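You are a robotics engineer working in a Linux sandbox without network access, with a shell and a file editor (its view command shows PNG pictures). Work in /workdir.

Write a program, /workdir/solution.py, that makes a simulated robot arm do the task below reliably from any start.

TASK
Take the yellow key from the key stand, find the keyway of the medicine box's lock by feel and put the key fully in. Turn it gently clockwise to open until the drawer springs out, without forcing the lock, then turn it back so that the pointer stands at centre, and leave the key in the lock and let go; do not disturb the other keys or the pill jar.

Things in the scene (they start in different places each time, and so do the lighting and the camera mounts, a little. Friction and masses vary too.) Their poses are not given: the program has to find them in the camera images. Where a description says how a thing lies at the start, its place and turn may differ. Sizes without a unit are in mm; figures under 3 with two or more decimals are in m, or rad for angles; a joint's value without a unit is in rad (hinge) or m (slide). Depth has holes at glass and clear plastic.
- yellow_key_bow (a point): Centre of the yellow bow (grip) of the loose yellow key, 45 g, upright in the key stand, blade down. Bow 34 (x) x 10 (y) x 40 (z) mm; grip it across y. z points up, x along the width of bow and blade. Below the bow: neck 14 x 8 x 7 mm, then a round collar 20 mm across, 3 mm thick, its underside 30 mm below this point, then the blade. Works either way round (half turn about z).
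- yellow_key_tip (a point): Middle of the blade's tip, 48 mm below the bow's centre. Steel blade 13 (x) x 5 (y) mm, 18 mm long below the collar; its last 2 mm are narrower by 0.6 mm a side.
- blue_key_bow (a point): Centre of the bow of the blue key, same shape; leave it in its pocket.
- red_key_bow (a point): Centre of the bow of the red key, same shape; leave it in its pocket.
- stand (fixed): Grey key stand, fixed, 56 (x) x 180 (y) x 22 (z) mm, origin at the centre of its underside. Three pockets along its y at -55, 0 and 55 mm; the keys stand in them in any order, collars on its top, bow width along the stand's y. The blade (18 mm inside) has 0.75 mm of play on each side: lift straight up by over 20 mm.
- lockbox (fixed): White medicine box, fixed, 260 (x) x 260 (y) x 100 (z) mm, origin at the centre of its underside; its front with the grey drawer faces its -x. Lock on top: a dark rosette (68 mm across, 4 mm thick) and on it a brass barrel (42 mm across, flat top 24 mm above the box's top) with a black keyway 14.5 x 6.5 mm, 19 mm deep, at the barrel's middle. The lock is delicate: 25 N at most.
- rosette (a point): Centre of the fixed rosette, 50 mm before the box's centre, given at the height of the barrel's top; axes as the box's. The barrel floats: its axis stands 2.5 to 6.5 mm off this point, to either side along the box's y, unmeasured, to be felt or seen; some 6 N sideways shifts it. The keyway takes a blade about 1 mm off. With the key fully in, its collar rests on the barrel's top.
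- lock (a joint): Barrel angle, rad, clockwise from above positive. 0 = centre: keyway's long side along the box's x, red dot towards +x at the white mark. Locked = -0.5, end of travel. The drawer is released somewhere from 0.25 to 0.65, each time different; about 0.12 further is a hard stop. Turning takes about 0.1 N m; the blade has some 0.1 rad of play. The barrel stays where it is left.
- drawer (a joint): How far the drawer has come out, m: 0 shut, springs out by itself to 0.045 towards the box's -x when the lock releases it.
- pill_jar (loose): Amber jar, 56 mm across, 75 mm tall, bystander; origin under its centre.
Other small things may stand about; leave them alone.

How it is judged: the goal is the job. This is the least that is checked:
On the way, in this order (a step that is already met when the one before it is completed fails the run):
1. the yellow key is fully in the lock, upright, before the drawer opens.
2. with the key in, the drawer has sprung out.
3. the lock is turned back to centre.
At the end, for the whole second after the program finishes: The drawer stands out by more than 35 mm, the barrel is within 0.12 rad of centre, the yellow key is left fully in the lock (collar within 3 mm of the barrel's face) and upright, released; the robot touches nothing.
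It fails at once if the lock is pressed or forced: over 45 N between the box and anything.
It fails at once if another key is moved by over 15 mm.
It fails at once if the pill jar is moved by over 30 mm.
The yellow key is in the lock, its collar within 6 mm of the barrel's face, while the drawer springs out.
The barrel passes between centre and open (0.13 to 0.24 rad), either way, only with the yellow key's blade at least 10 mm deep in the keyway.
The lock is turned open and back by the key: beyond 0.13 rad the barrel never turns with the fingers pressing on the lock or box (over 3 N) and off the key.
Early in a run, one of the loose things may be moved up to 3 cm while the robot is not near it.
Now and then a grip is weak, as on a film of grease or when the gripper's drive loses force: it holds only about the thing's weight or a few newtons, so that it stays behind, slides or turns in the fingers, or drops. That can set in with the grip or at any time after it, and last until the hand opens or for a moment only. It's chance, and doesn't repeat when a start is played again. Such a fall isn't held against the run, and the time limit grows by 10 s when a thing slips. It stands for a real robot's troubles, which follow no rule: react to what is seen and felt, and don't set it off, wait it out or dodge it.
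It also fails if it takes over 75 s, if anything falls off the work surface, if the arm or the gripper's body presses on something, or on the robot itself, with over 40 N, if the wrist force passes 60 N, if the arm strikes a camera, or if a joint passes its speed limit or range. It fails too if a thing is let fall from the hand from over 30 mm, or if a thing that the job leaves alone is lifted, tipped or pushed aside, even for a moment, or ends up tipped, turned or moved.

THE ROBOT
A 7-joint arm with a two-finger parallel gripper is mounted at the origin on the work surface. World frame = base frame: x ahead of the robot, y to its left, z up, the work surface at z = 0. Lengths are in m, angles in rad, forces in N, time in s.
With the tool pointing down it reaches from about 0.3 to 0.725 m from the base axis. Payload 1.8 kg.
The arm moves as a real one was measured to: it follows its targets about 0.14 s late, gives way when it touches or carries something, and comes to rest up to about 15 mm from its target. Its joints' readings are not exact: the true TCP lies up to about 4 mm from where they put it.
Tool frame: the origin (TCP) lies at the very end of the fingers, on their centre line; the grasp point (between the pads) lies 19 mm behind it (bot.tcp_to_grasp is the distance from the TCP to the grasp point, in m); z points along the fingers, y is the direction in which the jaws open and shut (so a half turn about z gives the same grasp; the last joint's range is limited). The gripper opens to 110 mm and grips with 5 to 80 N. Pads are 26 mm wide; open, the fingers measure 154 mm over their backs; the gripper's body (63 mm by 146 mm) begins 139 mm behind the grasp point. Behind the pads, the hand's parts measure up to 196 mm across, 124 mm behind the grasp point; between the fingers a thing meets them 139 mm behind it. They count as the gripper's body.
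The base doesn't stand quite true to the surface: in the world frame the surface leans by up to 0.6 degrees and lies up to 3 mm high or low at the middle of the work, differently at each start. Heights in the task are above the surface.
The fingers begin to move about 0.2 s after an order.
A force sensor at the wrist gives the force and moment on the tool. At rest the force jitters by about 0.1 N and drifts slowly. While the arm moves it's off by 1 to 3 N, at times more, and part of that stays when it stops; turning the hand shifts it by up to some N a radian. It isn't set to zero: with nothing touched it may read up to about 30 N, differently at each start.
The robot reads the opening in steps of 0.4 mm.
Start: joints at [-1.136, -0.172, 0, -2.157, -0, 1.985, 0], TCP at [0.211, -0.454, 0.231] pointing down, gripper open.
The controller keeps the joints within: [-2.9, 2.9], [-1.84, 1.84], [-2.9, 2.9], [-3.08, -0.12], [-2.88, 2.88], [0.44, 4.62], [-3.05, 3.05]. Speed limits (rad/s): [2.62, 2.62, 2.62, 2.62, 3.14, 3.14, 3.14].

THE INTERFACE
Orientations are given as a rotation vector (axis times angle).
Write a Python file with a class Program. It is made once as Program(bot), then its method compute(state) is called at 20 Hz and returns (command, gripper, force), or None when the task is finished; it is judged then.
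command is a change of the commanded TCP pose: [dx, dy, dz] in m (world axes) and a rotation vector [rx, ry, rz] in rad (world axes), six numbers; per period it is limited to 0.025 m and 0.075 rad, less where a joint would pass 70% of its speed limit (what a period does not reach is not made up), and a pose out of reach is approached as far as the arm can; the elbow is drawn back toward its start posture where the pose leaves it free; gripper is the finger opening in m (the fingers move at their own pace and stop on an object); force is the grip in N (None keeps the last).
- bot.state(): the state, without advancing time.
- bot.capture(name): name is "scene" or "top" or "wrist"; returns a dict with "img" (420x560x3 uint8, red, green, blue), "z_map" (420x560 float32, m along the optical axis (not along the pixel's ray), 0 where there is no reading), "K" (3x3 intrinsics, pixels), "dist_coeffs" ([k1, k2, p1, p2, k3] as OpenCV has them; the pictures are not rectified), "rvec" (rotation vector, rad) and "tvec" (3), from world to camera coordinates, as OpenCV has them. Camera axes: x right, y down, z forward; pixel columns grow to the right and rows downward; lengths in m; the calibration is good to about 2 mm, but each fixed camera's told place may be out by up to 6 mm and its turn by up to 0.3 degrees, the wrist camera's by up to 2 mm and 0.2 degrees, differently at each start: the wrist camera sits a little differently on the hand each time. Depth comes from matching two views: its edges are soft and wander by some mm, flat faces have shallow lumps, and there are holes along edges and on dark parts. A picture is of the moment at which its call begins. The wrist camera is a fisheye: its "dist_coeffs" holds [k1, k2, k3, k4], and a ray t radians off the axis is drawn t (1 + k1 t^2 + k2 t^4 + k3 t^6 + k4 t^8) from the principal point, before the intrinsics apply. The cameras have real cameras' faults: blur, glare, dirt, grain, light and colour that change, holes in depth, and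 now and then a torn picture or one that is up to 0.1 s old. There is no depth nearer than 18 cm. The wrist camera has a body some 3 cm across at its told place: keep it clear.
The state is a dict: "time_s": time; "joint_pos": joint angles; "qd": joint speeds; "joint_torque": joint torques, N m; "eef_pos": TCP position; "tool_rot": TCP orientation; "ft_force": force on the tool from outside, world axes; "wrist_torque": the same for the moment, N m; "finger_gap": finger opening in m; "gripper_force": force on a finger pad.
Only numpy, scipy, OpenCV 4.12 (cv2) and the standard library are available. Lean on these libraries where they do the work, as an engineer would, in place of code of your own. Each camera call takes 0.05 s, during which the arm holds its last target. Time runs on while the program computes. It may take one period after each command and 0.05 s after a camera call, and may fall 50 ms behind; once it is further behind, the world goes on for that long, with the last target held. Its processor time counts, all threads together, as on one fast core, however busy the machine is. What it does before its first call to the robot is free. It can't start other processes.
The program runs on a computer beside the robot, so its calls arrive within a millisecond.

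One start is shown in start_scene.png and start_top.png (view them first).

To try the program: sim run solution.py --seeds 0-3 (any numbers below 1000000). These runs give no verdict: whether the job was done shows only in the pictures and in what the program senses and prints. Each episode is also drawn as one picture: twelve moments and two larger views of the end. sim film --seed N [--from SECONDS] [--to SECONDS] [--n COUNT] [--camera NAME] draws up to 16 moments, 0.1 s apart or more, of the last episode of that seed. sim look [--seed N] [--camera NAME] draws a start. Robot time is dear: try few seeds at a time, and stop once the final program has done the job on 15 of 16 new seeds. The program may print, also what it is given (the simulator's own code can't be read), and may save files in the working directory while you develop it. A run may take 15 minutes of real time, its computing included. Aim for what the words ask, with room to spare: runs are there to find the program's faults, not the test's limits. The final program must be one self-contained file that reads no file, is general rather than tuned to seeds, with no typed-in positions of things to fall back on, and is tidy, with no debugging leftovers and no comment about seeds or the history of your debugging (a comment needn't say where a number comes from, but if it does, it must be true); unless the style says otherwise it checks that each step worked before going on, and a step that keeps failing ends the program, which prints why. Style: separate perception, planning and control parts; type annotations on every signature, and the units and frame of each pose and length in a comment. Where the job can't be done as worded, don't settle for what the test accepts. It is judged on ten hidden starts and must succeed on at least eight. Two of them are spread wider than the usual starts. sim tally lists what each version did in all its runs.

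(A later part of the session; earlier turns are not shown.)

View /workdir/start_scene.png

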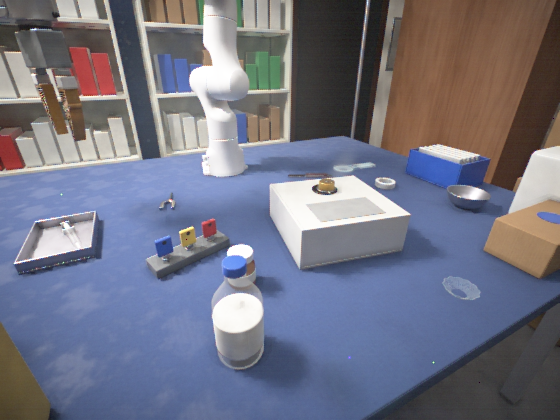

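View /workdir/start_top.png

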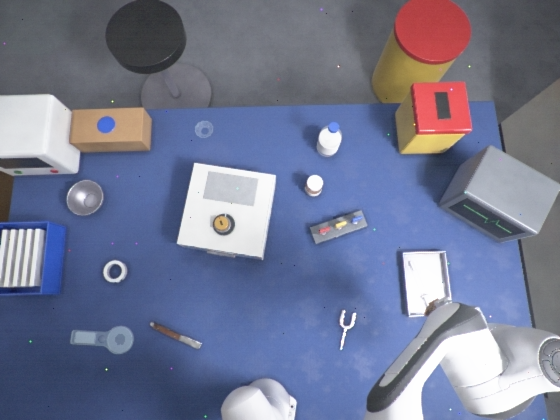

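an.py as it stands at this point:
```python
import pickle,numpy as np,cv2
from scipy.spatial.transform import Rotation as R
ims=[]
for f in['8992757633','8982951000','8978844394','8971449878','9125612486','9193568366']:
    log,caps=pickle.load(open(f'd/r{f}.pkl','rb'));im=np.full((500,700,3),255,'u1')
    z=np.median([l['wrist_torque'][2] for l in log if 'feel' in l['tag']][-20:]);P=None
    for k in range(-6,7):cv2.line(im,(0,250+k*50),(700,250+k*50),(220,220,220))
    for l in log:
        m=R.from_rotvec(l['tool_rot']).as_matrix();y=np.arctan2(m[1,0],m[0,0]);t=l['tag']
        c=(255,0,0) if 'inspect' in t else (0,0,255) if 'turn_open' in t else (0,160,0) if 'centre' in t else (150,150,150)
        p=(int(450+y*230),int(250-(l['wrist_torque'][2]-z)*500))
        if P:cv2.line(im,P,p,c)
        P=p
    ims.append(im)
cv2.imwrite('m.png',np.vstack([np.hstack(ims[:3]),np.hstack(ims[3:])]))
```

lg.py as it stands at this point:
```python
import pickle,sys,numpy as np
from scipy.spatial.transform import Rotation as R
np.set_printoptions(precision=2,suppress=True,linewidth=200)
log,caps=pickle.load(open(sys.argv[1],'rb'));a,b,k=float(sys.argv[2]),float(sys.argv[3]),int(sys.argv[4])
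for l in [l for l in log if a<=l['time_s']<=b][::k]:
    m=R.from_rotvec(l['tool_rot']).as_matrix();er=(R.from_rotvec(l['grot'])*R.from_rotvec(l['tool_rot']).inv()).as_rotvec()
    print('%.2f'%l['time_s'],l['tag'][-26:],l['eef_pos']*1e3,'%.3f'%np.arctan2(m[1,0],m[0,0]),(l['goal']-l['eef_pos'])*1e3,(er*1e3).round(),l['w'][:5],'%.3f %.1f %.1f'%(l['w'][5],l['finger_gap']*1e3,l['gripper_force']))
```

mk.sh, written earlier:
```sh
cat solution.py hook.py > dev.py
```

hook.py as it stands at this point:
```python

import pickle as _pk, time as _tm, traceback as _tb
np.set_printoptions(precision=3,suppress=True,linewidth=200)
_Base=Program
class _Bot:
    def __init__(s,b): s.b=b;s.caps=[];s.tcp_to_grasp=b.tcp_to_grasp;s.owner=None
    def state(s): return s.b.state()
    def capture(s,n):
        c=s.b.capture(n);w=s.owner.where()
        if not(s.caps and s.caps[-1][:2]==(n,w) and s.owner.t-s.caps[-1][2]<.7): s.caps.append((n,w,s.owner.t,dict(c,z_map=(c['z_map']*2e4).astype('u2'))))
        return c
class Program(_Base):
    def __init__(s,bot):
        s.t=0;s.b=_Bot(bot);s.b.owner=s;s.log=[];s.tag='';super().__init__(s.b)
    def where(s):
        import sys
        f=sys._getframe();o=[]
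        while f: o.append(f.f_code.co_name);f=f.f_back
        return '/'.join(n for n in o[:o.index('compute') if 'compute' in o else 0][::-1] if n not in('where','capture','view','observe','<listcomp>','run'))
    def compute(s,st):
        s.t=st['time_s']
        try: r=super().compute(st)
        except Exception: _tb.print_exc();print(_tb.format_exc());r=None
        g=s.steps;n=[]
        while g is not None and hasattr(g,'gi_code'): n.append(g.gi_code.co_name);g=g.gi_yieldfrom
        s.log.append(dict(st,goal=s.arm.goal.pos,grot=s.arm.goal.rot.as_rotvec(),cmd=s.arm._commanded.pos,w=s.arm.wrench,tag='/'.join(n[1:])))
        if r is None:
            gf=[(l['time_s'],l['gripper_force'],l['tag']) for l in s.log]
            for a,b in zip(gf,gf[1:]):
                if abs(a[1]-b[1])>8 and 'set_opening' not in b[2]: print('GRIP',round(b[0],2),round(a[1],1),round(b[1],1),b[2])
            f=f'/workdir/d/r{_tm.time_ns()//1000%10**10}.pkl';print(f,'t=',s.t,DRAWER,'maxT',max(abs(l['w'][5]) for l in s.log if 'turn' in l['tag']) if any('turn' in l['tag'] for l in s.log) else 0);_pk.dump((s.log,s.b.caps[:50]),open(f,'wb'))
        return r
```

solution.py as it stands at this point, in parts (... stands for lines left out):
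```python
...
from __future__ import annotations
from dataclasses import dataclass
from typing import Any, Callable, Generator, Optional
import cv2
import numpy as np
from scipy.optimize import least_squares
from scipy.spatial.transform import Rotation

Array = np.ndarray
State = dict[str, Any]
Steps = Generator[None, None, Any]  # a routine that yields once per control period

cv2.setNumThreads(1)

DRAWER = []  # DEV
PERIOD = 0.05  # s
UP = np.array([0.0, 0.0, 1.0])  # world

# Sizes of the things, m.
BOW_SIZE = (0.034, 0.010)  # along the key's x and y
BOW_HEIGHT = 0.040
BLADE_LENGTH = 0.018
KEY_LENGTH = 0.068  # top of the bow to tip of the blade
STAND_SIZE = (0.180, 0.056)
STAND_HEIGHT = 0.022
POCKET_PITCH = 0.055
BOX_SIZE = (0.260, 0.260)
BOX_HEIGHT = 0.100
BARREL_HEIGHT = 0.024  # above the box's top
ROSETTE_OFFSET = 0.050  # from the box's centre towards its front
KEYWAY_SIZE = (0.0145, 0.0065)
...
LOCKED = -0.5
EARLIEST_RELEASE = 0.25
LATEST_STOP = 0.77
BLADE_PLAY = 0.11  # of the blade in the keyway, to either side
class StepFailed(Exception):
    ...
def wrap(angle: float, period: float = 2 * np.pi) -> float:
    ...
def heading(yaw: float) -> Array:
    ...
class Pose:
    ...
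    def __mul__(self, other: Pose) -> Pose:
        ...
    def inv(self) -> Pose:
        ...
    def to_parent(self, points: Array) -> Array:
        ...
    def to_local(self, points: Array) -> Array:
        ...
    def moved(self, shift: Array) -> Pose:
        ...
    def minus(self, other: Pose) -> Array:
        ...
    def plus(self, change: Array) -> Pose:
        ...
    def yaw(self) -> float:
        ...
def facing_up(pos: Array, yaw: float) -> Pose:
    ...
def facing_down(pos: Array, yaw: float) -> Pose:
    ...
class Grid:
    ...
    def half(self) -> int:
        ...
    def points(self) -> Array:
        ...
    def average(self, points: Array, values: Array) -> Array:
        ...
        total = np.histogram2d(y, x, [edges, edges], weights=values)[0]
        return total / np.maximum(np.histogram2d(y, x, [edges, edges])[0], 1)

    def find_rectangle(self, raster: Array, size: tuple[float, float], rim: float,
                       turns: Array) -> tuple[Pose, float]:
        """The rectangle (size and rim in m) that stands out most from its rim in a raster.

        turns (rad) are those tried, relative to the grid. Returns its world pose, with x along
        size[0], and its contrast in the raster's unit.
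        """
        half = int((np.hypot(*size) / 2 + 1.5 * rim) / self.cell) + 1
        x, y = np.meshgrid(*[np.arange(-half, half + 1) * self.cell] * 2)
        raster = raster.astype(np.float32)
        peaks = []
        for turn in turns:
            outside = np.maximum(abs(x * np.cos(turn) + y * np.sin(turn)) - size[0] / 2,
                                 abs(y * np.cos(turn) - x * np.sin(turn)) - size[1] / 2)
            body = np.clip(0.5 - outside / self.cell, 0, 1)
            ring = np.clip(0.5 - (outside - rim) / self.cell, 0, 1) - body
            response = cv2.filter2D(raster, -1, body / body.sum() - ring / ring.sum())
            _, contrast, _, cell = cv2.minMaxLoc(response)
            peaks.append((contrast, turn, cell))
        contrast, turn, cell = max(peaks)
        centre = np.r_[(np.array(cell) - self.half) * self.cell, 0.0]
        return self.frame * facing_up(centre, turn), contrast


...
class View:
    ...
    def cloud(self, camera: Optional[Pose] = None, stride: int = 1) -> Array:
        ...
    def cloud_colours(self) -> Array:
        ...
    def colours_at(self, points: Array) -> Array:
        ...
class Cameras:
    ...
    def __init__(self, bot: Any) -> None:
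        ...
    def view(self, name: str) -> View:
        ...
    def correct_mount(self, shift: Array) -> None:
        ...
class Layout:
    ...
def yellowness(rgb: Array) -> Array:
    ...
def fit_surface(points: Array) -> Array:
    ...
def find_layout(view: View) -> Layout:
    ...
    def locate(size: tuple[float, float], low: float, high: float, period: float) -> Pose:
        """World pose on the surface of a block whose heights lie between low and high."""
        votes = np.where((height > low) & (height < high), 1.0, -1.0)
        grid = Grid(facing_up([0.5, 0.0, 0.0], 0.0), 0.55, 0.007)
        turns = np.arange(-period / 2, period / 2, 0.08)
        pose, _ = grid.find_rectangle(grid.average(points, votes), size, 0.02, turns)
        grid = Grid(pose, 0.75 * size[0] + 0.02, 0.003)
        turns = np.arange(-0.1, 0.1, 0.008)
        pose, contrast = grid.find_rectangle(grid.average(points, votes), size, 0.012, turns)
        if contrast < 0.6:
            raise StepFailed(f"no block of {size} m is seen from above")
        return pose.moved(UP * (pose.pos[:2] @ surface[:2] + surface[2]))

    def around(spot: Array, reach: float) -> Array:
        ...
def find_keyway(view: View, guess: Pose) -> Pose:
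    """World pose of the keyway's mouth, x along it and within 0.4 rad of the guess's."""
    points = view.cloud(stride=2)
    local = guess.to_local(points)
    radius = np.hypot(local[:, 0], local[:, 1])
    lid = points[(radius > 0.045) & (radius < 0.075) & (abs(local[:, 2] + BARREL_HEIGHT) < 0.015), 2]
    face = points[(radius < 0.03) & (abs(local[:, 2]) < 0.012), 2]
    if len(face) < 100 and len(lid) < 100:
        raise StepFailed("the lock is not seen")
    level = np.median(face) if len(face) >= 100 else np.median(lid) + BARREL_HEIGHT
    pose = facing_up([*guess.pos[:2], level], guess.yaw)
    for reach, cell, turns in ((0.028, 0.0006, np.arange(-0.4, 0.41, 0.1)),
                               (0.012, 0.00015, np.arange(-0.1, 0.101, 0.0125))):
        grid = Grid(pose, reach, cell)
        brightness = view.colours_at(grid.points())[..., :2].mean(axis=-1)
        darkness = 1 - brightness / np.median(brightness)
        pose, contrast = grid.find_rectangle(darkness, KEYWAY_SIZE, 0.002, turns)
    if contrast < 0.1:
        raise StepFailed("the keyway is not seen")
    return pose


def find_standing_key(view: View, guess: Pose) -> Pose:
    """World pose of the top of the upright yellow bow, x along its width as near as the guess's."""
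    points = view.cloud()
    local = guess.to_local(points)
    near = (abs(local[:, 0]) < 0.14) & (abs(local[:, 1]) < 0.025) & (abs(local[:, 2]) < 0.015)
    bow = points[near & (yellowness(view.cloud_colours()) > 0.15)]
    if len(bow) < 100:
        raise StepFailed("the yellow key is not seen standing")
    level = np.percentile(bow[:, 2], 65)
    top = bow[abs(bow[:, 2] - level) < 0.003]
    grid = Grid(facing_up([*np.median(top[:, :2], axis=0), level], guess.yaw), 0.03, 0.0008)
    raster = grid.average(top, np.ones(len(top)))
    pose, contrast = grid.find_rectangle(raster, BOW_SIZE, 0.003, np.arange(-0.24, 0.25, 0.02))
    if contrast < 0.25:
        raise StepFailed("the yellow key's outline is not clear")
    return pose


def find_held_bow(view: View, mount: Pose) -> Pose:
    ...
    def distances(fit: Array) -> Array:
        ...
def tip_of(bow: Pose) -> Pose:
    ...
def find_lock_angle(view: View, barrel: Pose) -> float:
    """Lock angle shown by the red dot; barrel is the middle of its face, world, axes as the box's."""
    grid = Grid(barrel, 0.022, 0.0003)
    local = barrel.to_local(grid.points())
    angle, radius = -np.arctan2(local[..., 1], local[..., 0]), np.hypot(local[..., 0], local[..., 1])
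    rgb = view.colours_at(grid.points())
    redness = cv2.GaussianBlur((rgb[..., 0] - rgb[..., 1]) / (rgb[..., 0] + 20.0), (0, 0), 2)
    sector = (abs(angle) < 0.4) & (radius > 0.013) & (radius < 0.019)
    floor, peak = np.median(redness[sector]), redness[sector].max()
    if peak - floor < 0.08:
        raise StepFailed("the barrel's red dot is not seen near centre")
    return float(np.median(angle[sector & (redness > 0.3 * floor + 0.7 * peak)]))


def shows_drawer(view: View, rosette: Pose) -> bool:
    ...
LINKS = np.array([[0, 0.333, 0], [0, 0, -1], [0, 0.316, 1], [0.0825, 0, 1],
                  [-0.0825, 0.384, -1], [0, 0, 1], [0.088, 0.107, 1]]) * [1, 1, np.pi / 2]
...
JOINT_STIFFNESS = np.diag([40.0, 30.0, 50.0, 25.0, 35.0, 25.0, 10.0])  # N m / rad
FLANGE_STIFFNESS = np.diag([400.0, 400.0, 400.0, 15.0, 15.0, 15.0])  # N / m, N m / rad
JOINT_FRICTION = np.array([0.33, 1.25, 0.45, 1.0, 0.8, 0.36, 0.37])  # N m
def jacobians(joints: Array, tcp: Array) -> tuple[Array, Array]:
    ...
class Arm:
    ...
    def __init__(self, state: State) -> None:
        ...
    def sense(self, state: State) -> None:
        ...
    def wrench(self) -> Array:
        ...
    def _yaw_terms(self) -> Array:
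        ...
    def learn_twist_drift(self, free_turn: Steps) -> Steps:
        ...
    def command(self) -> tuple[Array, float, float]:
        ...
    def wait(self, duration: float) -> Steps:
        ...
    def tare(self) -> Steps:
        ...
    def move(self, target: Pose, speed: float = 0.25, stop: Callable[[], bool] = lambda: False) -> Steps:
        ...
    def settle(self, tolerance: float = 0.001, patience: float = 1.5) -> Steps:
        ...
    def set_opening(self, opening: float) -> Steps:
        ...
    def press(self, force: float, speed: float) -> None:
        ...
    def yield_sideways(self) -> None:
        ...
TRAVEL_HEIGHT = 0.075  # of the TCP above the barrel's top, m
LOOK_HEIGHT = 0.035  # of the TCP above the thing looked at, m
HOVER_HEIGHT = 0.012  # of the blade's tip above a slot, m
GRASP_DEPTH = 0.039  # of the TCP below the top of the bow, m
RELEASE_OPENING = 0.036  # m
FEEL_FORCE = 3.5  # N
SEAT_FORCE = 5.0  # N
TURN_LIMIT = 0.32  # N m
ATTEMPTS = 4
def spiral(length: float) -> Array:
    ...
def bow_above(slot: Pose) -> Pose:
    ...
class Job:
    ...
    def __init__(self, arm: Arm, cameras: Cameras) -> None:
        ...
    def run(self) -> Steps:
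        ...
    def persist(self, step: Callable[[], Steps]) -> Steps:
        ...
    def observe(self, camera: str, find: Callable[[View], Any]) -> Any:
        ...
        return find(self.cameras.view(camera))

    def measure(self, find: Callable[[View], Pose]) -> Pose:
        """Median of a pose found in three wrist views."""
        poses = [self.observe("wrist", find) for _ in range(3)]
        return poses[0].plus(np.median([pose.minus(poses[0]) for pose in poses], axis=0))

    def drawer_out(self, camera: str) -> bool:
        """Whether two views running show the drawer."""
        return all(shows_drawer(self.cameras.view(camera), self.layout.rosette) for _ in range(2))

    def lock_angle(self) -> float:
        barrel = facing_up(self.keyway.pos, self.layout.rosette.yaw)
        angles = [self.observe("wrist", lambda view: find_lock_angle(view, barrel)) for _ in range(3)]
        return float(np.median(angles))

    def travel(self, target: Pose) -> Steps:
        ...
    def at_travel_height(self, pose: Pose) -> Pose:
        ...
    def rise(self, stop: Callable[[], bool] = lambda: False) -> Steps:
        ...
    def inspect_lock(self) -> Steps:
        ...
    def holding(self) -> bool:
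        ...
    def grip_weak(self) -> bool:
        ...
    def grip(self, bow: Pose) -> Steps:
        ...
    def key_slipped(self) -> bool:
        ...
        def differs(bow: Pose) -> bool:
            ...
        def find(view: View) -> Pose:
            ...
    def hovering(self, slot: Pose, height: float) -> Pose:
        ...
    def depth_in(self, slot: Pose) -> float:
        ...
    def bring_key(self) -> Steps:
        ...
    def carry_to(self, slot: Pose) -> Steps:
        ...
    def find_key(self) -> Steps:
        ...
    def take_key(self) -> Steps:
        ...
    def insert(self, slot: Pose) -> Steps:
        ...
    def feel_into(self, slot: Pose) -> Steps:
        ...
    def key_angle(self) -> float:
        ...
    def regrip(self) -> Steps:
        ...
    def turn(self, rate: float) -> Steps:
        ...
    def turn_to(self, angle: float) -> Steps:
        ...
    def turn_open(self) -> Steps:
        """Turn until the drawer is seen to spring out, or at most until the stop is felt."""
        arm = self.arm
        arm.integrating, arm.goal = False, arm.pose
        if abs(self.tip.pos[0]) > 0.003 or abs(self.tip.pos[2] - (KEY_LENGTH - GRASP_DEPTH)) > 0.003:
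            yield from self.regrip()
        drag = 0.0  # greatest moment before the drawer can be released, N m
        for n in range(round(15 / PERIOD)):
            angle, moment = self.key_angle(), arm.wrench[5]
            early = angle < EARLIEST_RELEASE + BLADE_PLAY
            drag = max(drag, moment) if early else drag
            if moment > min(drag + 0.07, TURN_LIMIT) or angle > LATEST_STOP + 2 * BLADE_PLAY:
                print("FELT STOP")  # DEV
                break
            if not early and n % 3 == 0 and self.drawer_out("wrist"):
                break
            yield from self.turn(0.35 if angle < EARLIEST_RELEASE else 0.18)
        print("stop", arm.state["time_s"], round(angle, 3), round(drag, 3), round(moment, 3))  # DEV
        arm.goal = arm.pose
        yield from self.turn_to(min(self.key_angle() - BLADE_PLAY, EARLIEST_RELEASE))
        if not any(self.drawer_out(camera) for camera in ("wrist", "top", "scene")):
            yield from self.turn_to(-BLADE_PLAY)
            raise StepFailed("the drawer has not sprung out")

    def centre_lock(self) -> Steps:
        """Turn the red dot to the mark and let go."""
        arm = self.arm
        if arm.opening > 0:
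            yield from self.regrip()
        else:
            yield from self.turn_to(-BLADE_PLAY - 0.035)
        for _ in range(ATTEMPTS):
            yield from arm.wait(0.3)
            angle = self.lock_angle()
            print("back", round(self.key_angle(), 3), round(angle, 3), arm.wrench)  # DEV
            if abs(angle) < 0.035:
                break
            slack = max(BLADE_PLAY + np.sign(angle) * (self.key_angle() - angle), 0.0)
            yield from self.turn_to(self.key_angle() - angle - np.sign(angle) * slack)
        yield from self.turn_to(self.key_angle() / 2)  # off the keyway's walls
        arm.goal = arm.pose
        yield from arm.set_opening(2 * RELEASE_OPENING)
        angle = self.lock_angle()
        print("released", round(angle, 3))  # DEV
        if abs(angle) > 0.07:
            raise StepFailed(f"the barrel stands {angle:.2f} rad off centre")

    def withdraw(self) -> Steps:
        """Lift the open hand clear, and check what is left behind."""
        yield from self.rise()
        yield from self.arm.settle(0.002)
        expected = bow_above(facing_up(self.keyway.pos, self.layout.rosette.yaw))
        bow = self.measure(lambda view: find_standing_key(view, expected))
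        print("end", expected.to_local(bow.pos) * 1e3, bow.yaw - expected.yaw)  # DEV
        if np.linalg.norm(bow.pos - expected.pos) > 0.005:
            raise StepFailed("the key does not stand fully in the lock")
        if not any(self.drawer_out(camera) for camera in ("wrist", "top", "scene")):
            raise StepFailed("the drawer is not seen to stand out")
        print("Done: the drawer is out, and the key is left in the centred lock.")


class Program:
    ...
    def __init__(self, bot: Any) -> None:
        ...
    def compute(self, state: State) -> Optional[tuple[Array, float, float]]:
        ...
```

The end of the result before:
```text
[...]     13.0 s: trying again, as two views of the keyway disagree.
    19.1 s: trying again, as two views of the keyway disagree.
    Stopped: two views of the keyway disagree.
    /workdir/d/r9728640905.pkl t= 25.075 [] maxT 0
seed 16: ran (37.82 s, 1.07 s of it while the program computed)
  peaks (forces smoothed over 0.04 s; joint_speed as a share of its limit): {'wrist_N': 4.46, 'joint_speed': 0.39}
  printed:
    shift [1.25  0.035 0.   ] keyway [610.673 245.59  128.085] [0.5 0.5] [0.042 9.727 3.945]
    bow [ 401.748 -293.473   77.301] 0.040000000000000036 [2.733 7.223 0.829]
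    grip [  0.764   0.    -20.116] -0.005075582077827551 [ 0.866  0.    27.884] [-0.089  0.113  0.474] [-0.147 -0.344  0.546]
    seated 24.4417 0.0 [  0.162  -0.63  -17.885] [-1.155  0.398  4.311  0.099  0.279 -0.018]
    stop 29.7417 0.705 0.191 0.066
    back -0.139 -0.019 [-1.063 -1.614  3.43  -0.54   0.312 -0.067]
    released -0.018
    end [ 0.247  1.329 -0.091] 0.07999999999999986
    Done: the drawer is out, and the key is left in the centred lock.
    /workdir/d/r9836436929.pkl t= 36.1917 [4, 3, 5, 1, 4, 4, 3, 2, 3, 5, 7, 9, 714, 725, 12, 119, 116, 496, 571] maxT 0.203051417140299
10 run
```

```bash
cd /workdir; cat > dv.py <<'E'
import pickle,numpy as np,cv2,solution as S
np.set_printoptions(precision=3,suppress=True,linewidth=200)
class B:
    def state(s):return s.st
    def capture(s,n):return dict(s.c,z_map=(s.c['z_map']/2e4).astype('f4'))
def load(f):
    log,caps=pickle.load(open(f,'rb'));b=B();b.st=log[0];b.c=caps[0][3];C=S.Cameras(b)
    def view(i):b.c=caps[i][3];return C.view(caps[i][0])
    return log,caps,C,view
E
cat > an.py <<'E'
from dv import *
rows=[]
for f in('9457710207','9728640905'):
    log,caps,C,view=load(f'd/r{f}.pkl');L=S.find_layout(view(1));print(L.rosette.pos,L.rosette.yaw)
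    g=S.facing_up(L.rosette.pos,L.rosette.yaw+.5)
    for i in(2,3,4,5):p=S.find_keyway(view(i),g);print(p.pos*1e3,p.yaw-L.rosette.yaw)
    rows.append(np.hstack([view(1).image]+[cv2.resize(view(i).image[140:320,180:420],(560,420)) for i in(2,3)])[...,::-1])
cv2.imwrite('m.png',np.vstack(rows))
E
python3 an.py
```

View /workdir/m.png

```text
[0.533 0.118 0.121] 0.17060183660255132
[522.625 124.167 125.076] 0.48750000000000004
[551.565 120.51  125.165] 0.5000000000000001
[522.649 124.378 125.255] 0.5000000000000001
[552.1   122.57  125.112] 2.220446049250313e-16
[ 0.625 -0.02   0.121] -0.0853981633974486
[623.969 -10.343 125.384] 0.4999999999999999
[651.138 -19.199 125.413] 0.4
[624.046 -10.146 125.628] 0.4999999999999999
[651.49  -18.881 125.571] 0.4
```

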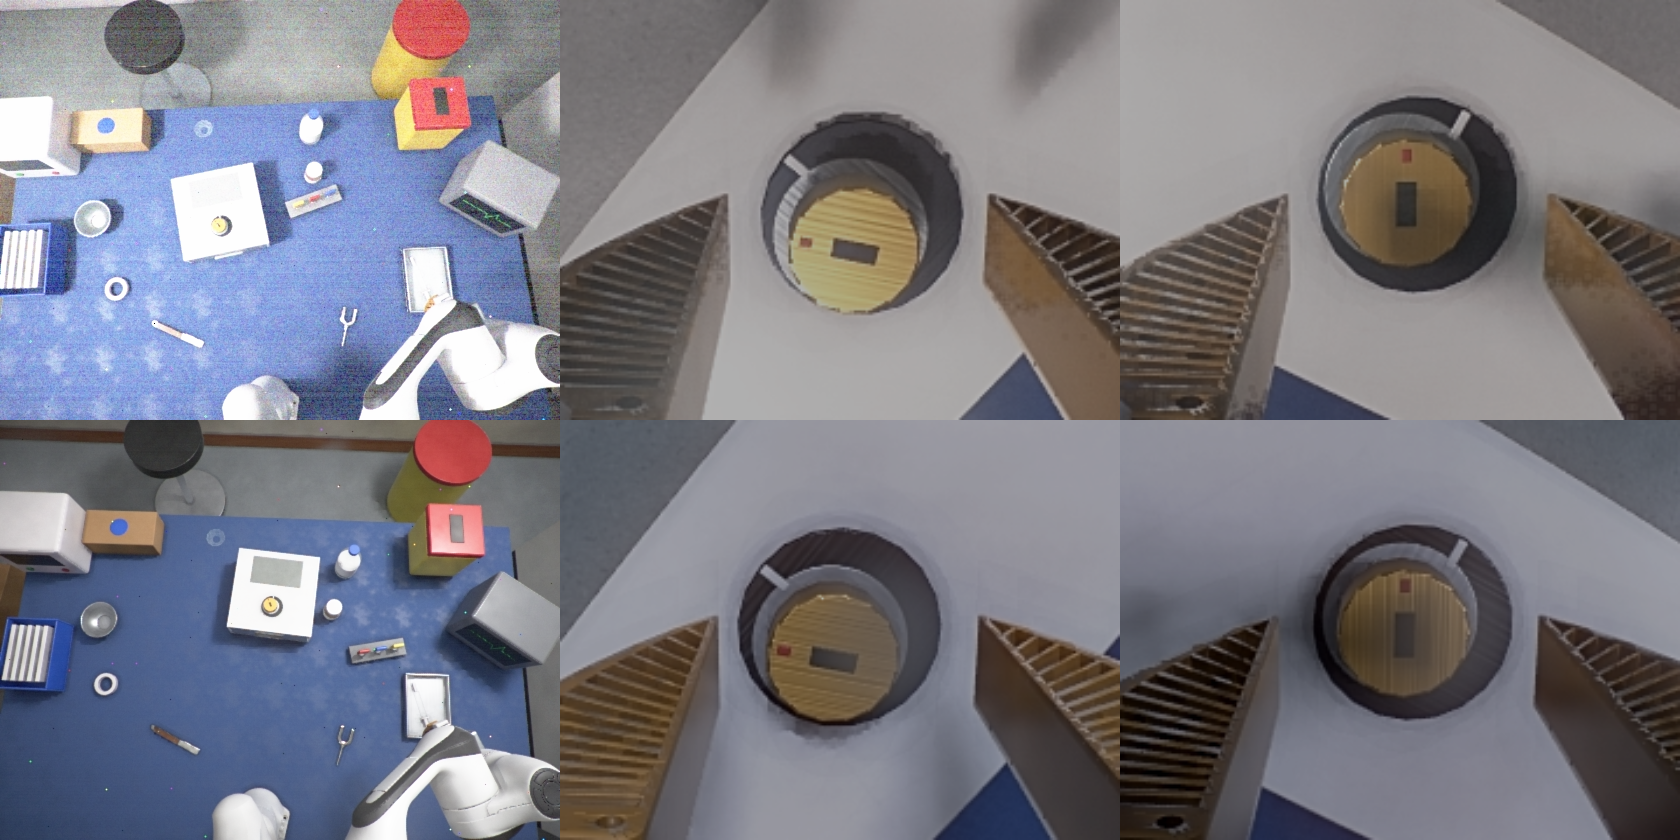

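```bash
cd /workdir; python3 - <<'E'
s=open('solution.py').read()
def rep(a,b):
    global s
    assert s.count(a)==1,a
    s=s.replace(a,b)
def between(a,b,new):
    global s
    i=s.index(a);j=s.index(b,i);s=s[:i]+new+s[j:]
rep('''                       turns: Array) -> tuple[Pose, float]:''','''                       turns: Array, roam: float = np.inf) -> tuple[Pose, float]:''')
rep('''        turns (rad) are those tried, relative to the grid. Returns its world pose, with x along
        size[0], and its contrast in the raster's unit.
''','''        turns (rad) are those tried, relative to the grid; roam (m) is how far from the grid's middle
        it may lie. Returns its world pose, with x along size[0], and its contrast in the raster's unit.
''')
rep('''        peaks = []
''','''        allowed = (np.linalg.norm(self.points() - self.frame.pos, axis=-1) < roam).astype(np.uint8)
        peaks = []
''')
rep('cv2.minMaxLoc(response)','cv2.minMaxLoc(response, allowed)')
rep('0.0), 0.55, 0.007)','0.0), 0.62, 0.007)')
between('    face = points[(radius','    if contrast < 0.1:','''    face = points[(radius < 0.04) & (abs(local[:, 2]) < 0.012)]
    if len(face) >= 200:
        middle = np.r_[cv2.minEnclosingCircle(face[:, :2].astype(np.float32))[0], np.median(face[:, 2])]
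    elif len(lid) >= 100:
        middle = np.r_[guess.pos[:2], np.median(lid) + BARREL_HEIGHT]
    else:
        raise StepFailed("the lock is not seen")
    pose = facing_up(middle, guess.yaw)
    for roam, cell, turns in ((0.012, 0.0006, np.arange(-0.4, 0.41, 0.1)),
                              (0.002, 0.00015, np.arange(-0.1, 0.101, 0.0125))):
        grid = Grid(pose, roam + 0.01, cell)
        brightness = view.colours_at(grid.points())[..., :2].mean(axis=-1)
        darkness = 1 - brightness / np.median(brightness)
        pose, contrast = grid.find_rectangle(darkness, KEYWAY_SIZE, 0.002, turns, roam)
    CONTRAST.append((round(contrast, 2), round(1e3 * np.linalg.norm(pose.pos - middle), 1)))  # DEV
''')
rep('DRAWER = []  # DEV','DRAWER, CONTRAST = [], []  # DEV')
rep('''        if contrast < 0.6:
''','''        CONTRAST.append(round(contrast, 2))  # DEV
        if contrast < 0.6:
''')
rep('''    if contrast < 0.25:
''','''    CONTRAST.append((round(contrast, 2), len(bow)))  # DEV
    if contrast < 0.25:
''')
rep('''    if peak - floor < 0.08:
''','''    CONTRAST.append(round(float(peak - floor), 2))  # DEV
    if peak - floor < 0.08:
''')
between('        drag = 0.0','    def centre_lock','''        drag = 0.0  # greatest moment before the drawer can be released, N m
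        for n in range(round(15 / PERIOD)):
            angle, moment = self.key_angle(), arm.wrench[5]
            early = angle < EARLIEST_RELEASE + BLADE_PLAY
            drag = max(drag, moment) if early else drag
            if moment > min(drag + 0.07, TURN_LIMIT) or angle > LATEST_STOP + 2 * BLADE_PLAY:
                break
            if not early and n % 3 == 0 and self.drawer_out("wrist"):
                print("stop", arm.state["time_s"], round(angle, 3), round(drag, 3), round(moment, 3))  # DEV
                arm.goal = arm.pose
                return
            yield from self.turn(0.35 if angle < EARLIEST_RELEASE else 0.18)
        print("FELT STOP", arm.state["time_s"], round(angle, 3), round(drag, 3), round(moment, 3))  # DEV
        arm.goal = arm.pose
        yield from self.turn_to(self.key_angle() - BLADE_PLAY)
        if not self.drawer_out("wrist", "top", "scene"):
            yield from self.turn_to(min(self.key_angle(), 0.0) - BLADE_PLAY)
            raise StepFailed("the drawer has not sprung out")

''')
between('    def drawer_out','    def lock_angle','''    def drawer_out(self, *cameras: str) -> bool:
        """Whether one of the cameras shows the drawer in two views running."""
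        return any(all(shows_drawer(self.cameras.view(camera), self.layout.rosette) for _ in range(2))
                   for camera in cameras)

''')
rep('''not any(self.drawer_out(camera) for camera in ("wrist", "top", "scene"))''','''not self.drawer_out("wrist", "top", "scene")''')
open('solution.py','w').write(s)
h=open('hook.py').read()
h=h.replace("s.t,DRAWER,","s.t,DRAWER[-8:],str(CONTRAST).replace('np.float64',''),")
open('hook.py','w').write(h)
E
cat > an.py <<'E'
from dv import *
import glob
for f in sorted(glob.glob('d/r*')):
    log,caps,C,view=load(f);S.CONTRAST.clear();L=S.find_layout(view(1))
    g=S.facing_up(L.rosette.pos,L.rosette.yaw+.5)
    print(f,[ (lambda p:(p.pos*1e3).round(1))(S.find_keyway(view(i),g)) for i in(2,3)],str(S.CONTRAST).replace('np.float64',''))
E
OMP_NUM_THREADS=1 python3 an.py
cat > inj.py <<'E'

_P2=Program;_ins=Job.insert
def _insert(self,slot):
    if slot is self.keyway:
        a=_tm.time_ns()%628/100;print('offset dir',a);slot=slot.moved(.0027*heading(a))
    yield from _ins(self,slot)
Job.insert=_insert
class Program(_P2):
    a=0;b=0
    def compute(s,st):
        if s.a==1: st=dict(st,gripper_force=40.,finger_gap=.0085)
        r=super().compute(st)
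        if r is None: return r
        c,g,f=r;tag=s.log[-1]['tag']
        if s.a==0 and tag.endswith('take_key/move'): s.a=1
        if s.a==1:
            if g>0: s.a=2
            else: g=.0112
        if s.b==0 and 'turn_open' in tag: s.b=1;s.t0=s.t
        if s.b==1 and s.t>s.t0+2:
            f=5.
            if g>0: s.b=2
        return c,g,f
E
sh mk.sh; cat dev.py inj.py > dev2.py; sim run dev2.py --seeds 9,15,17 | grep -v drawn
```

```text
d/r9457710207.pkl [array([522.6, 124.1, 125. ]), array([524.5, 124.7, 125.2])] [1.09, 1.11, (0.46, (9.9)), (0.31, (13.9))]
d/r9501389706.pkl [array([575.4, 133.5, 126.1]), array([573.5, 132.8, 126.3])] [1.17, 1.24, (0.62, (10.1)), (0.66, (0.5))]
d/r9518474810.pkl [array([529.9,  74.3, 124.8]), array([531.2,  76. , 124.8])] [1.0, 1.14, (0.71, (7.3)), (0.72, (1.5))]
d/r9524427820.pkl [array([576.3, 242.8, 125.6]), array([575.8, 242.2, 125.6])] [1.18, 1.19, (0.63, (3.2)), (0.54, (11.8))]
d/r9617331597.pkl [array([523.9, 117. , 120.5]), array([524.5, 114.7, 120.7])] [1.01, 1.23, (0.56, (8.2)), (0.59, (10.4))]
d/r9679885382.pkl [array([599.4, 226.7, 127.3]), array([599.5, 227.8, 127.6])] [1.14, 1.21, (0.73, (9.6)), (0.63, (1.6))]
d/r9688125347.pkl [array([479.5, 207. , 123.4]), array([479.5, 206.3, 123.7])] [1.18, 1.35, (0.61, (11.1)), (0.65, (10.7))]
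d/r9693068253.pkl [array([541.5, 208.2, 126.6]), array([543.3, 207.7, 126.8])] [1.19, 1.28, (0.56, (11.0)), (0.67, (11.3))]
d/r9728640905.pkl [array([624. , -10.5, 125.4]), array([622. ,  -9.9, 125.4])] [1.11, 1.19, (0.36, (3.2)), (0.18, (13.8))]
d/r9836436929.pkl [array([609.9, 246.6, 128. ]), array([609.7, 245.1, 128.1])] [1.12, 1.32, (0.61, (5.6)), (0.63, (2.7))]
seed 9: ran (43.08 s, 1.18 s of it while the program computed)
  peaks (forces smoothed over 0.04 s; joint_speed as a share of its limit): {'wrist_N': 4.07, 'joint_speed': 0.39}
  printed:
    shift [-0.703 -0.95   0.   ] keyway [522.707 125.341 125.109] [0.488 0.487] [-8.727  8.87   3.809]
    bow [ 593.874 -120.324   73.932] -0.04000000000000026 [-8.452  2.264  3.608]
    grip [ -0.22    0.    -19.617] 0.00019084366472215362 [-0.162  0.    28.383] [-1.221 -0.407  0.738] [ 0.201 -0.087  0.509]
    SLIP 15.775 [-1.121  0.     9.574] -0.011995772192479486
    put back 15.775 40.0
    SLIP 16.725 [-0.746  0.     3.792] 0.011859033759176426
    seated 16.725 0.0 [ -0.132   0.808 -15.913] [-0.408 -0.4    0.47   0.011  0.046  0.008]
    grip [ -0.116   0.    -19.654] 0.0008459207169192418 [-0.078  0.    28.346] [-1.703  0.51   0.85 ] [ 0.063 -0.031  0.585]
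    offset dir 3.36
    seated 29.875 5.8 [  1.385  -0.516 -18.458] [-0.897 -0.303  4.489 -0.036  0.211 -0.   ]
    stop 35.625 0.771 0.209 0.056
    back -0.141 0.021 [-0.02  -1.419  2.012 -0.495  0.087 -0.07 ]
    released 0.02
    end [ 0.826  1.076 -0.283] 0.07999999999999988
    Done: the drawer is out, and the key is left in the centred lock.
    /workdir/d/r381260231.pkl t= 41.425 [4, 7, 7, 18, 792, 804, 596, 599] [1.09, 1.11, (0.46, (9.9)), (0.46, (8.6)), (0.46, (10.7)), (0.4, (8.8)), (0.41, (8.1)), (0.41, (8.9)), (0.6, 505), (0.57, 490), (0.52, 454), 0.18, 0.18, 0.19, 0.08, 0.09, 0.09, (0.73, 618), (0.74, 617), (0.76, 645)] maxT 0.20863104124026854
seed 15: stopped at 75.00 s: out of time (75.0 s, 1.07 s of it while the program computed)
  peaks (forces smoothed over 0.04 s; joint_speed as a share of its limit): {'wrist_N': 7.89, 'joint_speed': 0.39}
  printed:
    shift [-0.073  1.781  0.   ] keyway [622.431 -11.354 125.431] [0.5 0.5] [-3.26   8.126  4.274]
    bow [ 523.196 -415.912   70.534] 0.039999999999999813 [-2.093 -1.152  4.619]
    grip [ -0.313   0.    -19.701] -6.519962179666419e-05 [-0.286  0.    28.299] [-0.061  0.056 -1.098] [0.336 0.601 0.652]
    SLIP 14.6167 [-1.566  0.     9.31 ] -0.027774044243599593
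    put back 14.6167 40.0
    SLIP 15.5667 [-0.936  0.     2.721] 0.0030875838891221753
    seated 15.5667 0.0 [ -0.376   0.371 -16.15 ] [-0.255 -0.189 -0.173 -0.006  0.05   0.002]
    grip [  0.325   0.    -19.694] 0.007849571301993728 [ 0.349  0.    28.306] [-0.187  0.414  0.05 ] [0.111 0.102 0.678]
    offset dir 3.53
    not in 35.3167 0.034750000000000024 31 0.003059165282287113
    not in 48.6167 0.03400000000000002 31 0.003126178400330498
    not in 62.1167 0.03400000000000002 31 0.0030790831143529124
    not in 73.9667 0.035000000000000024 0 0.0029542010921942835
    74.8 s: trying again, as the key does not go in.
seed 17: ran (42.16 s, 1.21 s of it while the program computed)
  peaks (forces smoothed over 0.04 s; joint_speed as a share of its limit): {'wrist_N': 4.91, 'joint_speed': 0.41}
  printed:
    shift [-1.169 -0.     0.   ] keyway [512.937 166.749 128.67 ] [0.5   0.487] [  2.864 -10.707   5.477]
    bow [ 420.396 -209.372   72.649] 0.020000000000000018 [ 3.763 -1.509  5.526]
    grip [  0.453   0.    -20.152] 0.01091596618183343 [ 0.467  0.    27.848] [ 0.036  0.228 -0.364] [-0.092  0.088  0.523]
    SLIP 15.4583 [-0.192  0.     8.706] -0.03364033815209218
    put back 15.4583 40.0
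    SLIP 16.4083 [0.818 0.    3.077] -0.027318663350871616
    SLIP 16.9083 [ 0.74   0.    -0.001] -0.012409433157029704
    seated 16.9083 0.0 [  0.484   1.994 -16.394] [ 0.289  0.17   0.795 -0.046  0.105 -0.001]
    grip [  0.933   0.    -19.343] 0.0054273123823832675 [ 0.926  0.    28.657] [-0.4    0.325  0.165] [ 0.008 -0.04  -0.35 ]
    offset dir 0.9
    seated 31.1583 14.8 [ -1.009  -1.696 -17.99 ] [-1.13  -0.744  4.07  -0.079  0.534  0.021]
    stop 35.2583 0.548 0.213 0.071
    back -0.14 0.018 [-2.024 -0.323  3.286 -0.043  0.665 -0.05 ]
    released 0.0
    end [ 1.126  0.867 -0.347] 0.05999999999999983
    Done: the drawer is out, and the key is left in the centred lock.
    /workdir/d/r386587335.pkl t= 40.6083 [1, 3, 4, 2, 227, 218, 506, 538] [1.25, 1.3, (0.63, (13.1)), (0.66, (11.4)), (0.65, (13.5)), (0.72, (7.7)), (0.71, (6.9)), (0.71, (9.5)), (0.76, 660), (0.78, 638), (0.79, 657), 0.2, 0.2, 0.2, 0.23, 0.24, 0.24, (0.77, 666), (0.76, 677), (0.75, 684)] maxT 0.21256223860134932
3 run
```

```bash
cd /workdir; ls d; python3 lg.py d/r386587335.pkl 24.5 31.2 2 | cut -c1-6,33-; sim film --seed 15 --from 26 --to 36 --n 8 --camera wrist
```

```bash
cd /workdir; cat > an.py <<'E'
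from dv import *
log,caps,C,view=load('d/r381260231.pkl');C.correct_mount(np.array([-.703,-.95,0])*1e-3)
ims=[]
for i,(n,w,t,c) in enumerate(caps):
    if 'lock_angle' in w:
        g=S.Grid(S.facing_up([.522707,.125341,.125109],.17),.03,.00012)
        ims.append(np.clip(view(i).colours_at(g.points())[::-1,:,::-1]*1.3,0,255).astype('u1'))
cv2.imwrite('m.png',np.hstack(ims))
E
python3 an.py
```

View /workdir/m.png

```text
ex1.pkl
r381260231.pkl
r386587335.pkl
r9457710207.pkl
r9501389706.pkl
r9518474810.pkl
r9524427820.pkl
r9617331597.pkl
r9679885382.pkl
r9688125347.pkl
r9693068253.pkl
r9728640905.pkl
r9836436929.pkl
start_1799217326550600282.pkl
start_1799217327976355098.pkl
start_1799217327989358601.pkl
start_1799217330878345975.pkl
start_1799217340132309614.pkl
start_1799217341343329595.pkl
24.51  [514.54 168.62 167.13] 0.501 [-0.74 -0.2  -1.  ] [-1. -1. -3.] [ 0.16  0.   -0.04  0.    0.02] 0.014 8.3 40.0
24.61  [514.23 168.51 166.32] 0.501 [-0.43 -0.09 -0.99] [-1. -1. -3.] [ 0.14 -0.27  0.58 -0.01  0.03] 0.018 8.3 40.0
24.71  [514.1  168.43 165.74] 0.502 [-0.31 -0.01 -1.21] [-1. -0. -3.] [ 0.47  0.16  0.05 -0.02  0.03] 0.028 8.3 40.0
24.81  [514.06 168.38 165.22] 0.502 [-0.27  0.04 -1.49] [-1.  0. -3.] [ 0.61  0.24  0.28 -0.02  0.03] 0.033 8.3 40.0
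24.91  [513.93 168.34 164.66] 0.502 [-0.13  0.08 -1.74] [-1.  0. -3.] [ 0.36  0.64 -0.03 -0.02  0.03] 0.035 8.3 40.0
25.01  [513.81 168.27 164.13] 0.501 [-0.01  0.15 -2.01] [-1.  0. -3.] [ 0.41  0.09 -0.21 -0.01  0.02] 0.025 8.3 40.0
25.11  [513.71 168.28 163.63] 0.501 [ 0.09  0.14 -2.31] [-1.  1. -2.] [ 0.16  0.42  0.31 -0.01  0.01] 0.012 8.3 40.0
25.21  [513.63 168.24 163.14] 0.500 [ 0.17  0.18 -2.61] [-1.  1. -2.] [ 0.24 -0.03  0.06 -0.02  0.03] 0.012 8.3 40.0
25.31  [513.66 168.3  162.45] 0.500 [ 0.14  0.12 -2.72] [-1.  1. -2.] [ 0.44  0.03  0.52 -0.01  0.01] 0.021 8.3 40.0
25.41  [513.49 168.27 161.36] 0.500 [ 0.31  0.15 -2.44] [-1.  1. -2.] [-0.01  0.14 -0.15 -0.01  0.03] 0.011 8.3 40.0
25.51  [513.7  168.35 160.26] 0.499 [ 0.1   0.07 -2.13] [-1.  0. -1.] [ 0.56  0.16  0.31  0.   -0.01] 0.020 8.3 40.0
25.61  [513.41 168.28 159.02] 0.499 [ 0.38  0.14 -1.7 ] [-1. -0. -1.] [ 0.13  0.13 -0.14 -0.01 -0.02] 0.007 8.3 40.0
25.71  [513.63 168.36 158.24] 0.499 [ 0.17  0.06 -1.71] [-0. -0. -1.] [-0.4   0.14 -0.03  0.   -0.02] -0.005 8.3 40.0
25.81  [513.5  168.32 157.43] 0.499 [ 0.3  0.1 -1.7] [-0. -0. -1.] [ 0.01  0.22  0.03  0.03 -0.04] 0.005 8.3 40.0
25.91  [513.48 168.29 156.83] 0.499 [ 0.32  0.13 -1.9 ] [-0. -0. -1.] [-0.45 -0.2   0.04 -0.06  0.1 ] 0.008 8.3 40.0
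26.01  [513.38 168.24 155.78] 0.499 [ 0.41  0.18 -1.65] [-0. -0. -1.] [-0.18 -0.05  0.23 -0.04  0.07] 0.008 8.3 40.0
26.11  [513.48 168.33 155.27] 0.499 [ 0.08  0.49 -1.58] [-0. -0. -1.] [-0.61 -0.54  2.24 -0.12  0.32] 0.017 8.3 40.0
26.21  [513.47 168.44 155.26] 0.498 [-0.34  0.07 -1.88] [-0. -0.  0.] [-0.58 -0.59  2.45 -0.32  0.28] 0.012 8.3 40.0
26.36  [513.51 168.41 155.2 ] 0.498 [-0.42 -0.4  -1.89] [-0. -0.  0.] [-0.85 -0.46  3.47 -0.19  0.41] 0.015 8.3 40.0
26.46  [513.54 168.34 155.15] 0.498 [-0.17 -0.76 -1.73] [-0. -0.  0.] [-1.18 -0.01  4.03 -0.02  0.52] 0.009 8.3 40.0
26.56  [513.56 168.3  155.14] 0.498 [ 0.27 -0.94 -1.57] [-0. -0.  0.] [-1.16  0.24  3.87  0.08  0.57] 0.014 8.3 40.0
26.71  [513.62 168.18 155.14] 0.498 [ 0.71 -0.78 -1.5 ] [-0.  0.  1.] [-1.2   0.26  3.67  0.11  0.53] 0.018 8.3 40.0
26.81  [513.71 167.98 155.13] 0.497 [ 1.06 -0.35 -1.58] [-0.  0.  1.] [-0.75  0.24  2.93  0.01  0.44] 0.026 8.3 40.0
26.91  [513.88 167.71 155.07] 0.497 [ 1.2   0.32 -1.65] [-0.  0.  2.] [-1.22  0.21  3.09  0.02  0.51] 0.030 8.3 40.0
27.06  [513.89 167.78 155.03] 0.497 [ 1.32  0.74 -1.67] [-0.  0.  1.] [-0.81 -0.3   3.27 -0.13  0.49] 0.020 8.3 40.0
27.16  [513.9  167.85 154.98] 0.497 [ 1.26  1.18 -1.59] [-0.  0.  1.] [-0.78 -0.81  3.65 -0.26  0.5 ] 0.028 8.3 40.0
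27.26  [513.88 167.93 154.93] 0.497 [ 1.07  1.55 -1.34] [-0.  0.  1.] [-1.16 -1.38  4.25 -0.39  0.46] 0.015 8.3 40.0
27.41  [513.85 168.   154.91] 0.497 [ 0.75  1.84 -1.07] [0. 0. 1.] [-0.81 -1.49  4.24 -0.5   0.43] 0.012 8.3 40.0
27.51  [513.81 168.12 154.9 ] 0.498 [ 0.35  1.96 -0.83] [0. 0. 0.] [-0.7  -1.24  4.3  -0.64  0.38] 0.007 8.3 40.0
27.61  [513.78 168.23 154.9 ] 0.498 [-0.11  1.96 -0.61] [0. 0. 0.] [-0.6  -1.85  4.03 -0.74  0.35] 0.004 8.3 40.0
27.76  [513.69 168.5  154.9 ] 0.498 [-0.52  1.64 -0.39] [0. 0. 0.] [-0.6  -2.28  4.04 -0.91  0.32] 0.011 8.3 40.0
27.86  [513.69 168.5  154.9 ] 0.498 [-0.98  1.46 -0.14] [0. 0. 0.] [-0.76 -2.47  4.2  -0.89  0.33] 0.009 8.3 40.0
27.96  [513.66 168.55 154.9 ] 0.498 [-1.37  1.1   0.15] [0. 0. 0.] [-0.61 -2.39  4.41 -0.98  0.3 ] 0.011 8.3 40.0
28.11  [513.66 168.56 154.89] 0.498 [-1.67  0.71  0.47] [0. 0. 0.] [-0.65 -2.6   4.51 -0.98  0.29] 0.007 8.3 40.0
28.21  [513.65 168.54 154.88] 0.498 [-1.88  0.27  0.79] [0. 0. 0.] [-0.7  -2.16  4.61 -0.92  0.31] 0.002 8.3 40.0
28.31  [513.65 168.51 154.88] 0.498 [-1.96 -0.2   1.17] [0. 0. 0.] [-0.61 -2.34  4.66 -0.84  0.3 ] 0.005 8.3 40.0
28.46  [513.48 168.41 154.91] 0.498 [-1.76 -0.59  1.25] [0. 0. 0.] [-0.17 -1.7   3.59 -0.68  0.09] 0.018 8.3 40.0
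28.56  [513.44 168.33 154.92] 0.498 [-1.57 -0.99  1.2 ] [0. 0. 1.] [-0.06 -1.13  3.4  -0.51  0.07] 0.013 8.3 40.0
28.66  [513.36 168.25 154.95] 0.497 [-1.24 -1.34  1.05] [0. 0. 1.] [ 0.04 -0.52  3.14 -0.37 -0.01] 0.004 8.3 40.0
28.81  [513.31 168.16 154.99] 0.497 [-0.85 -1.62  0.85] [0. 0. 1.] [ 0.09 -0.2   2.87 -0.21 -0.03] 0.020 8.3 40.0
28.91  [513.33 168.09 154.99] 0.497 [-0.46 -1.84  0.64] [0. 0. 1.] [ 0.01  0.36  2.68 -0.05  0.05] 0.019 8.3 40.0
29.01  [513.35 168.01 154.99] 0.497 [-0.02 -1.96  0.47] [1. 0. 1.] [0.   0.51 3.07 0.05 0.08] 0.018 8.3 40.0
29.16  [513.42 167.82 154.99] 0.497 [ 0.41 -1.86  0.26] [1. 0. 1.] [-0.2   0.94  2.72  0.18  0.11] 0.024 8.3 40.0
29.26  [513.46 167.69 154.99] 0.497 [ 0.87 -1.71  0.05] [1. 0. 2.] [0.15 1.08 2.6  0.23 0.11] 0.031 8.3 40.0
29.36  [513.58 167.32 154.99] 0.497 [ 1.24 -1.23 -0.14] [1. 0. 2.] [0.19 0.72 2.88 0.21 0.06] 0.015 8.3 40.0
29.51  [513.8  166.47 154.83] 0.497 [ 1.25 -0.28 -0.49] [1. 0. 1.] [-0.3   0.39  1.1   0.06  0.22] 0.027 8.3 40.0
29.61  [513.71 166.44 153.53] 0.497 [ 0.96 -0.2  -0.65] [ 1. -1.  1.] [ 0.28  0.15 -0.2   0.02  0.06] 0.022 8.3 40.0
29.71  [513.58 166.33 151.93] 0.497 [ 0.81 -0.05 -0.45] [ 1. -0.  1.] [0.09 0.5  0.08 0.13 0.03] 0.018 8.3 40.0
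29.86  [513.81 166.49 150.36] 0.497 [ 0.35 -0.19 -0.22] [ 1. -1.  1.] [-0.44 -0.46  0.17 -0.03  0.15] 0.009 8.3 40.0
29.96  [513.66 166.38 149.31] 0.497 [ 0.37 -0.05 -0.62] [ 1. -0.  1.] [-0.8  -0.11 -0.12  0.12  0.07] 0.013 8.3 40.0
30.06  [513.73 166.43 148.66] 0.497 [ 0.19 -0.09 -1.4 ] [ 1. -0.  1.] [-0.58  0.47  0.44  0.02  0.14] 0.008 8.3 40.0
30.21  [513.54 166.35 146.74] 0.497 [ 0.3   0.01 -0.96] [0. 1. 1.] [-0.13  0.31 -0.14  0.02  0.04] 0.010 8.3 40.0
30.31  [513.28 166.24 145.67] 0.497 [ 0.42  0.1  -1.33] [ 1. -0.  1.] [ 0.37  0.34 -0.15 -0.    0.02] 0.010 8.3 40.0
30.41  [513.45 166.31 144.7 ] 0.497 [ 0.17  0.01 -1.77] [0. 0. 1.] [0.36 0.32 0.26 0.03 0.04] 0.022 8.3 40.0
30.56  [513.54 166.32 143.04] 0.497 [ 0.06  0.01 -1.51] [0. 0. 1.] [0.37 0.55 0.41 0.09 0.09] 0.022 8.3 40.0
30.66  [513.63 166.43 141.95] 0.497 [-0.03 -0.08 -1.8 ] [0. 0. 1.] [ 0.12  0.17  0.29 -0.01  0.02] 0.006 8.3 40.0
30.76  [513.54 166.34 140.93] 0.497 [ 0.04  0.01 -2.27] [0. 1. 1.] [-0.33  0.12 -0.09  0.07  0.09] 0.003 8.3 40.0
30.91  [513.67 166.44 139.33] 0.497 [-0.06 -0.07 -1.55] [0. 0. 1.] [-1.26 -0.54  4.06 -0.07  0.5 ] 0.020 8.3 40.0
31.01  [513.71 166.45 139.34] 0.497 [-0.07 -0.05 -1.77] [0. 1. 1.] [-0.99 -0.3   4.26 -0.06  0.54] 0.022 8.3 40.0
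31.11  [513.71 166.45 139.34] 0.497 [-0.05 -0.04 -2.02] [0. 1. 1.] [-0.99 -0.41  4.09 -0.05  0.54] 0.020 8.3 40.0
picture: /workdir/pics/part_0_15.png
```

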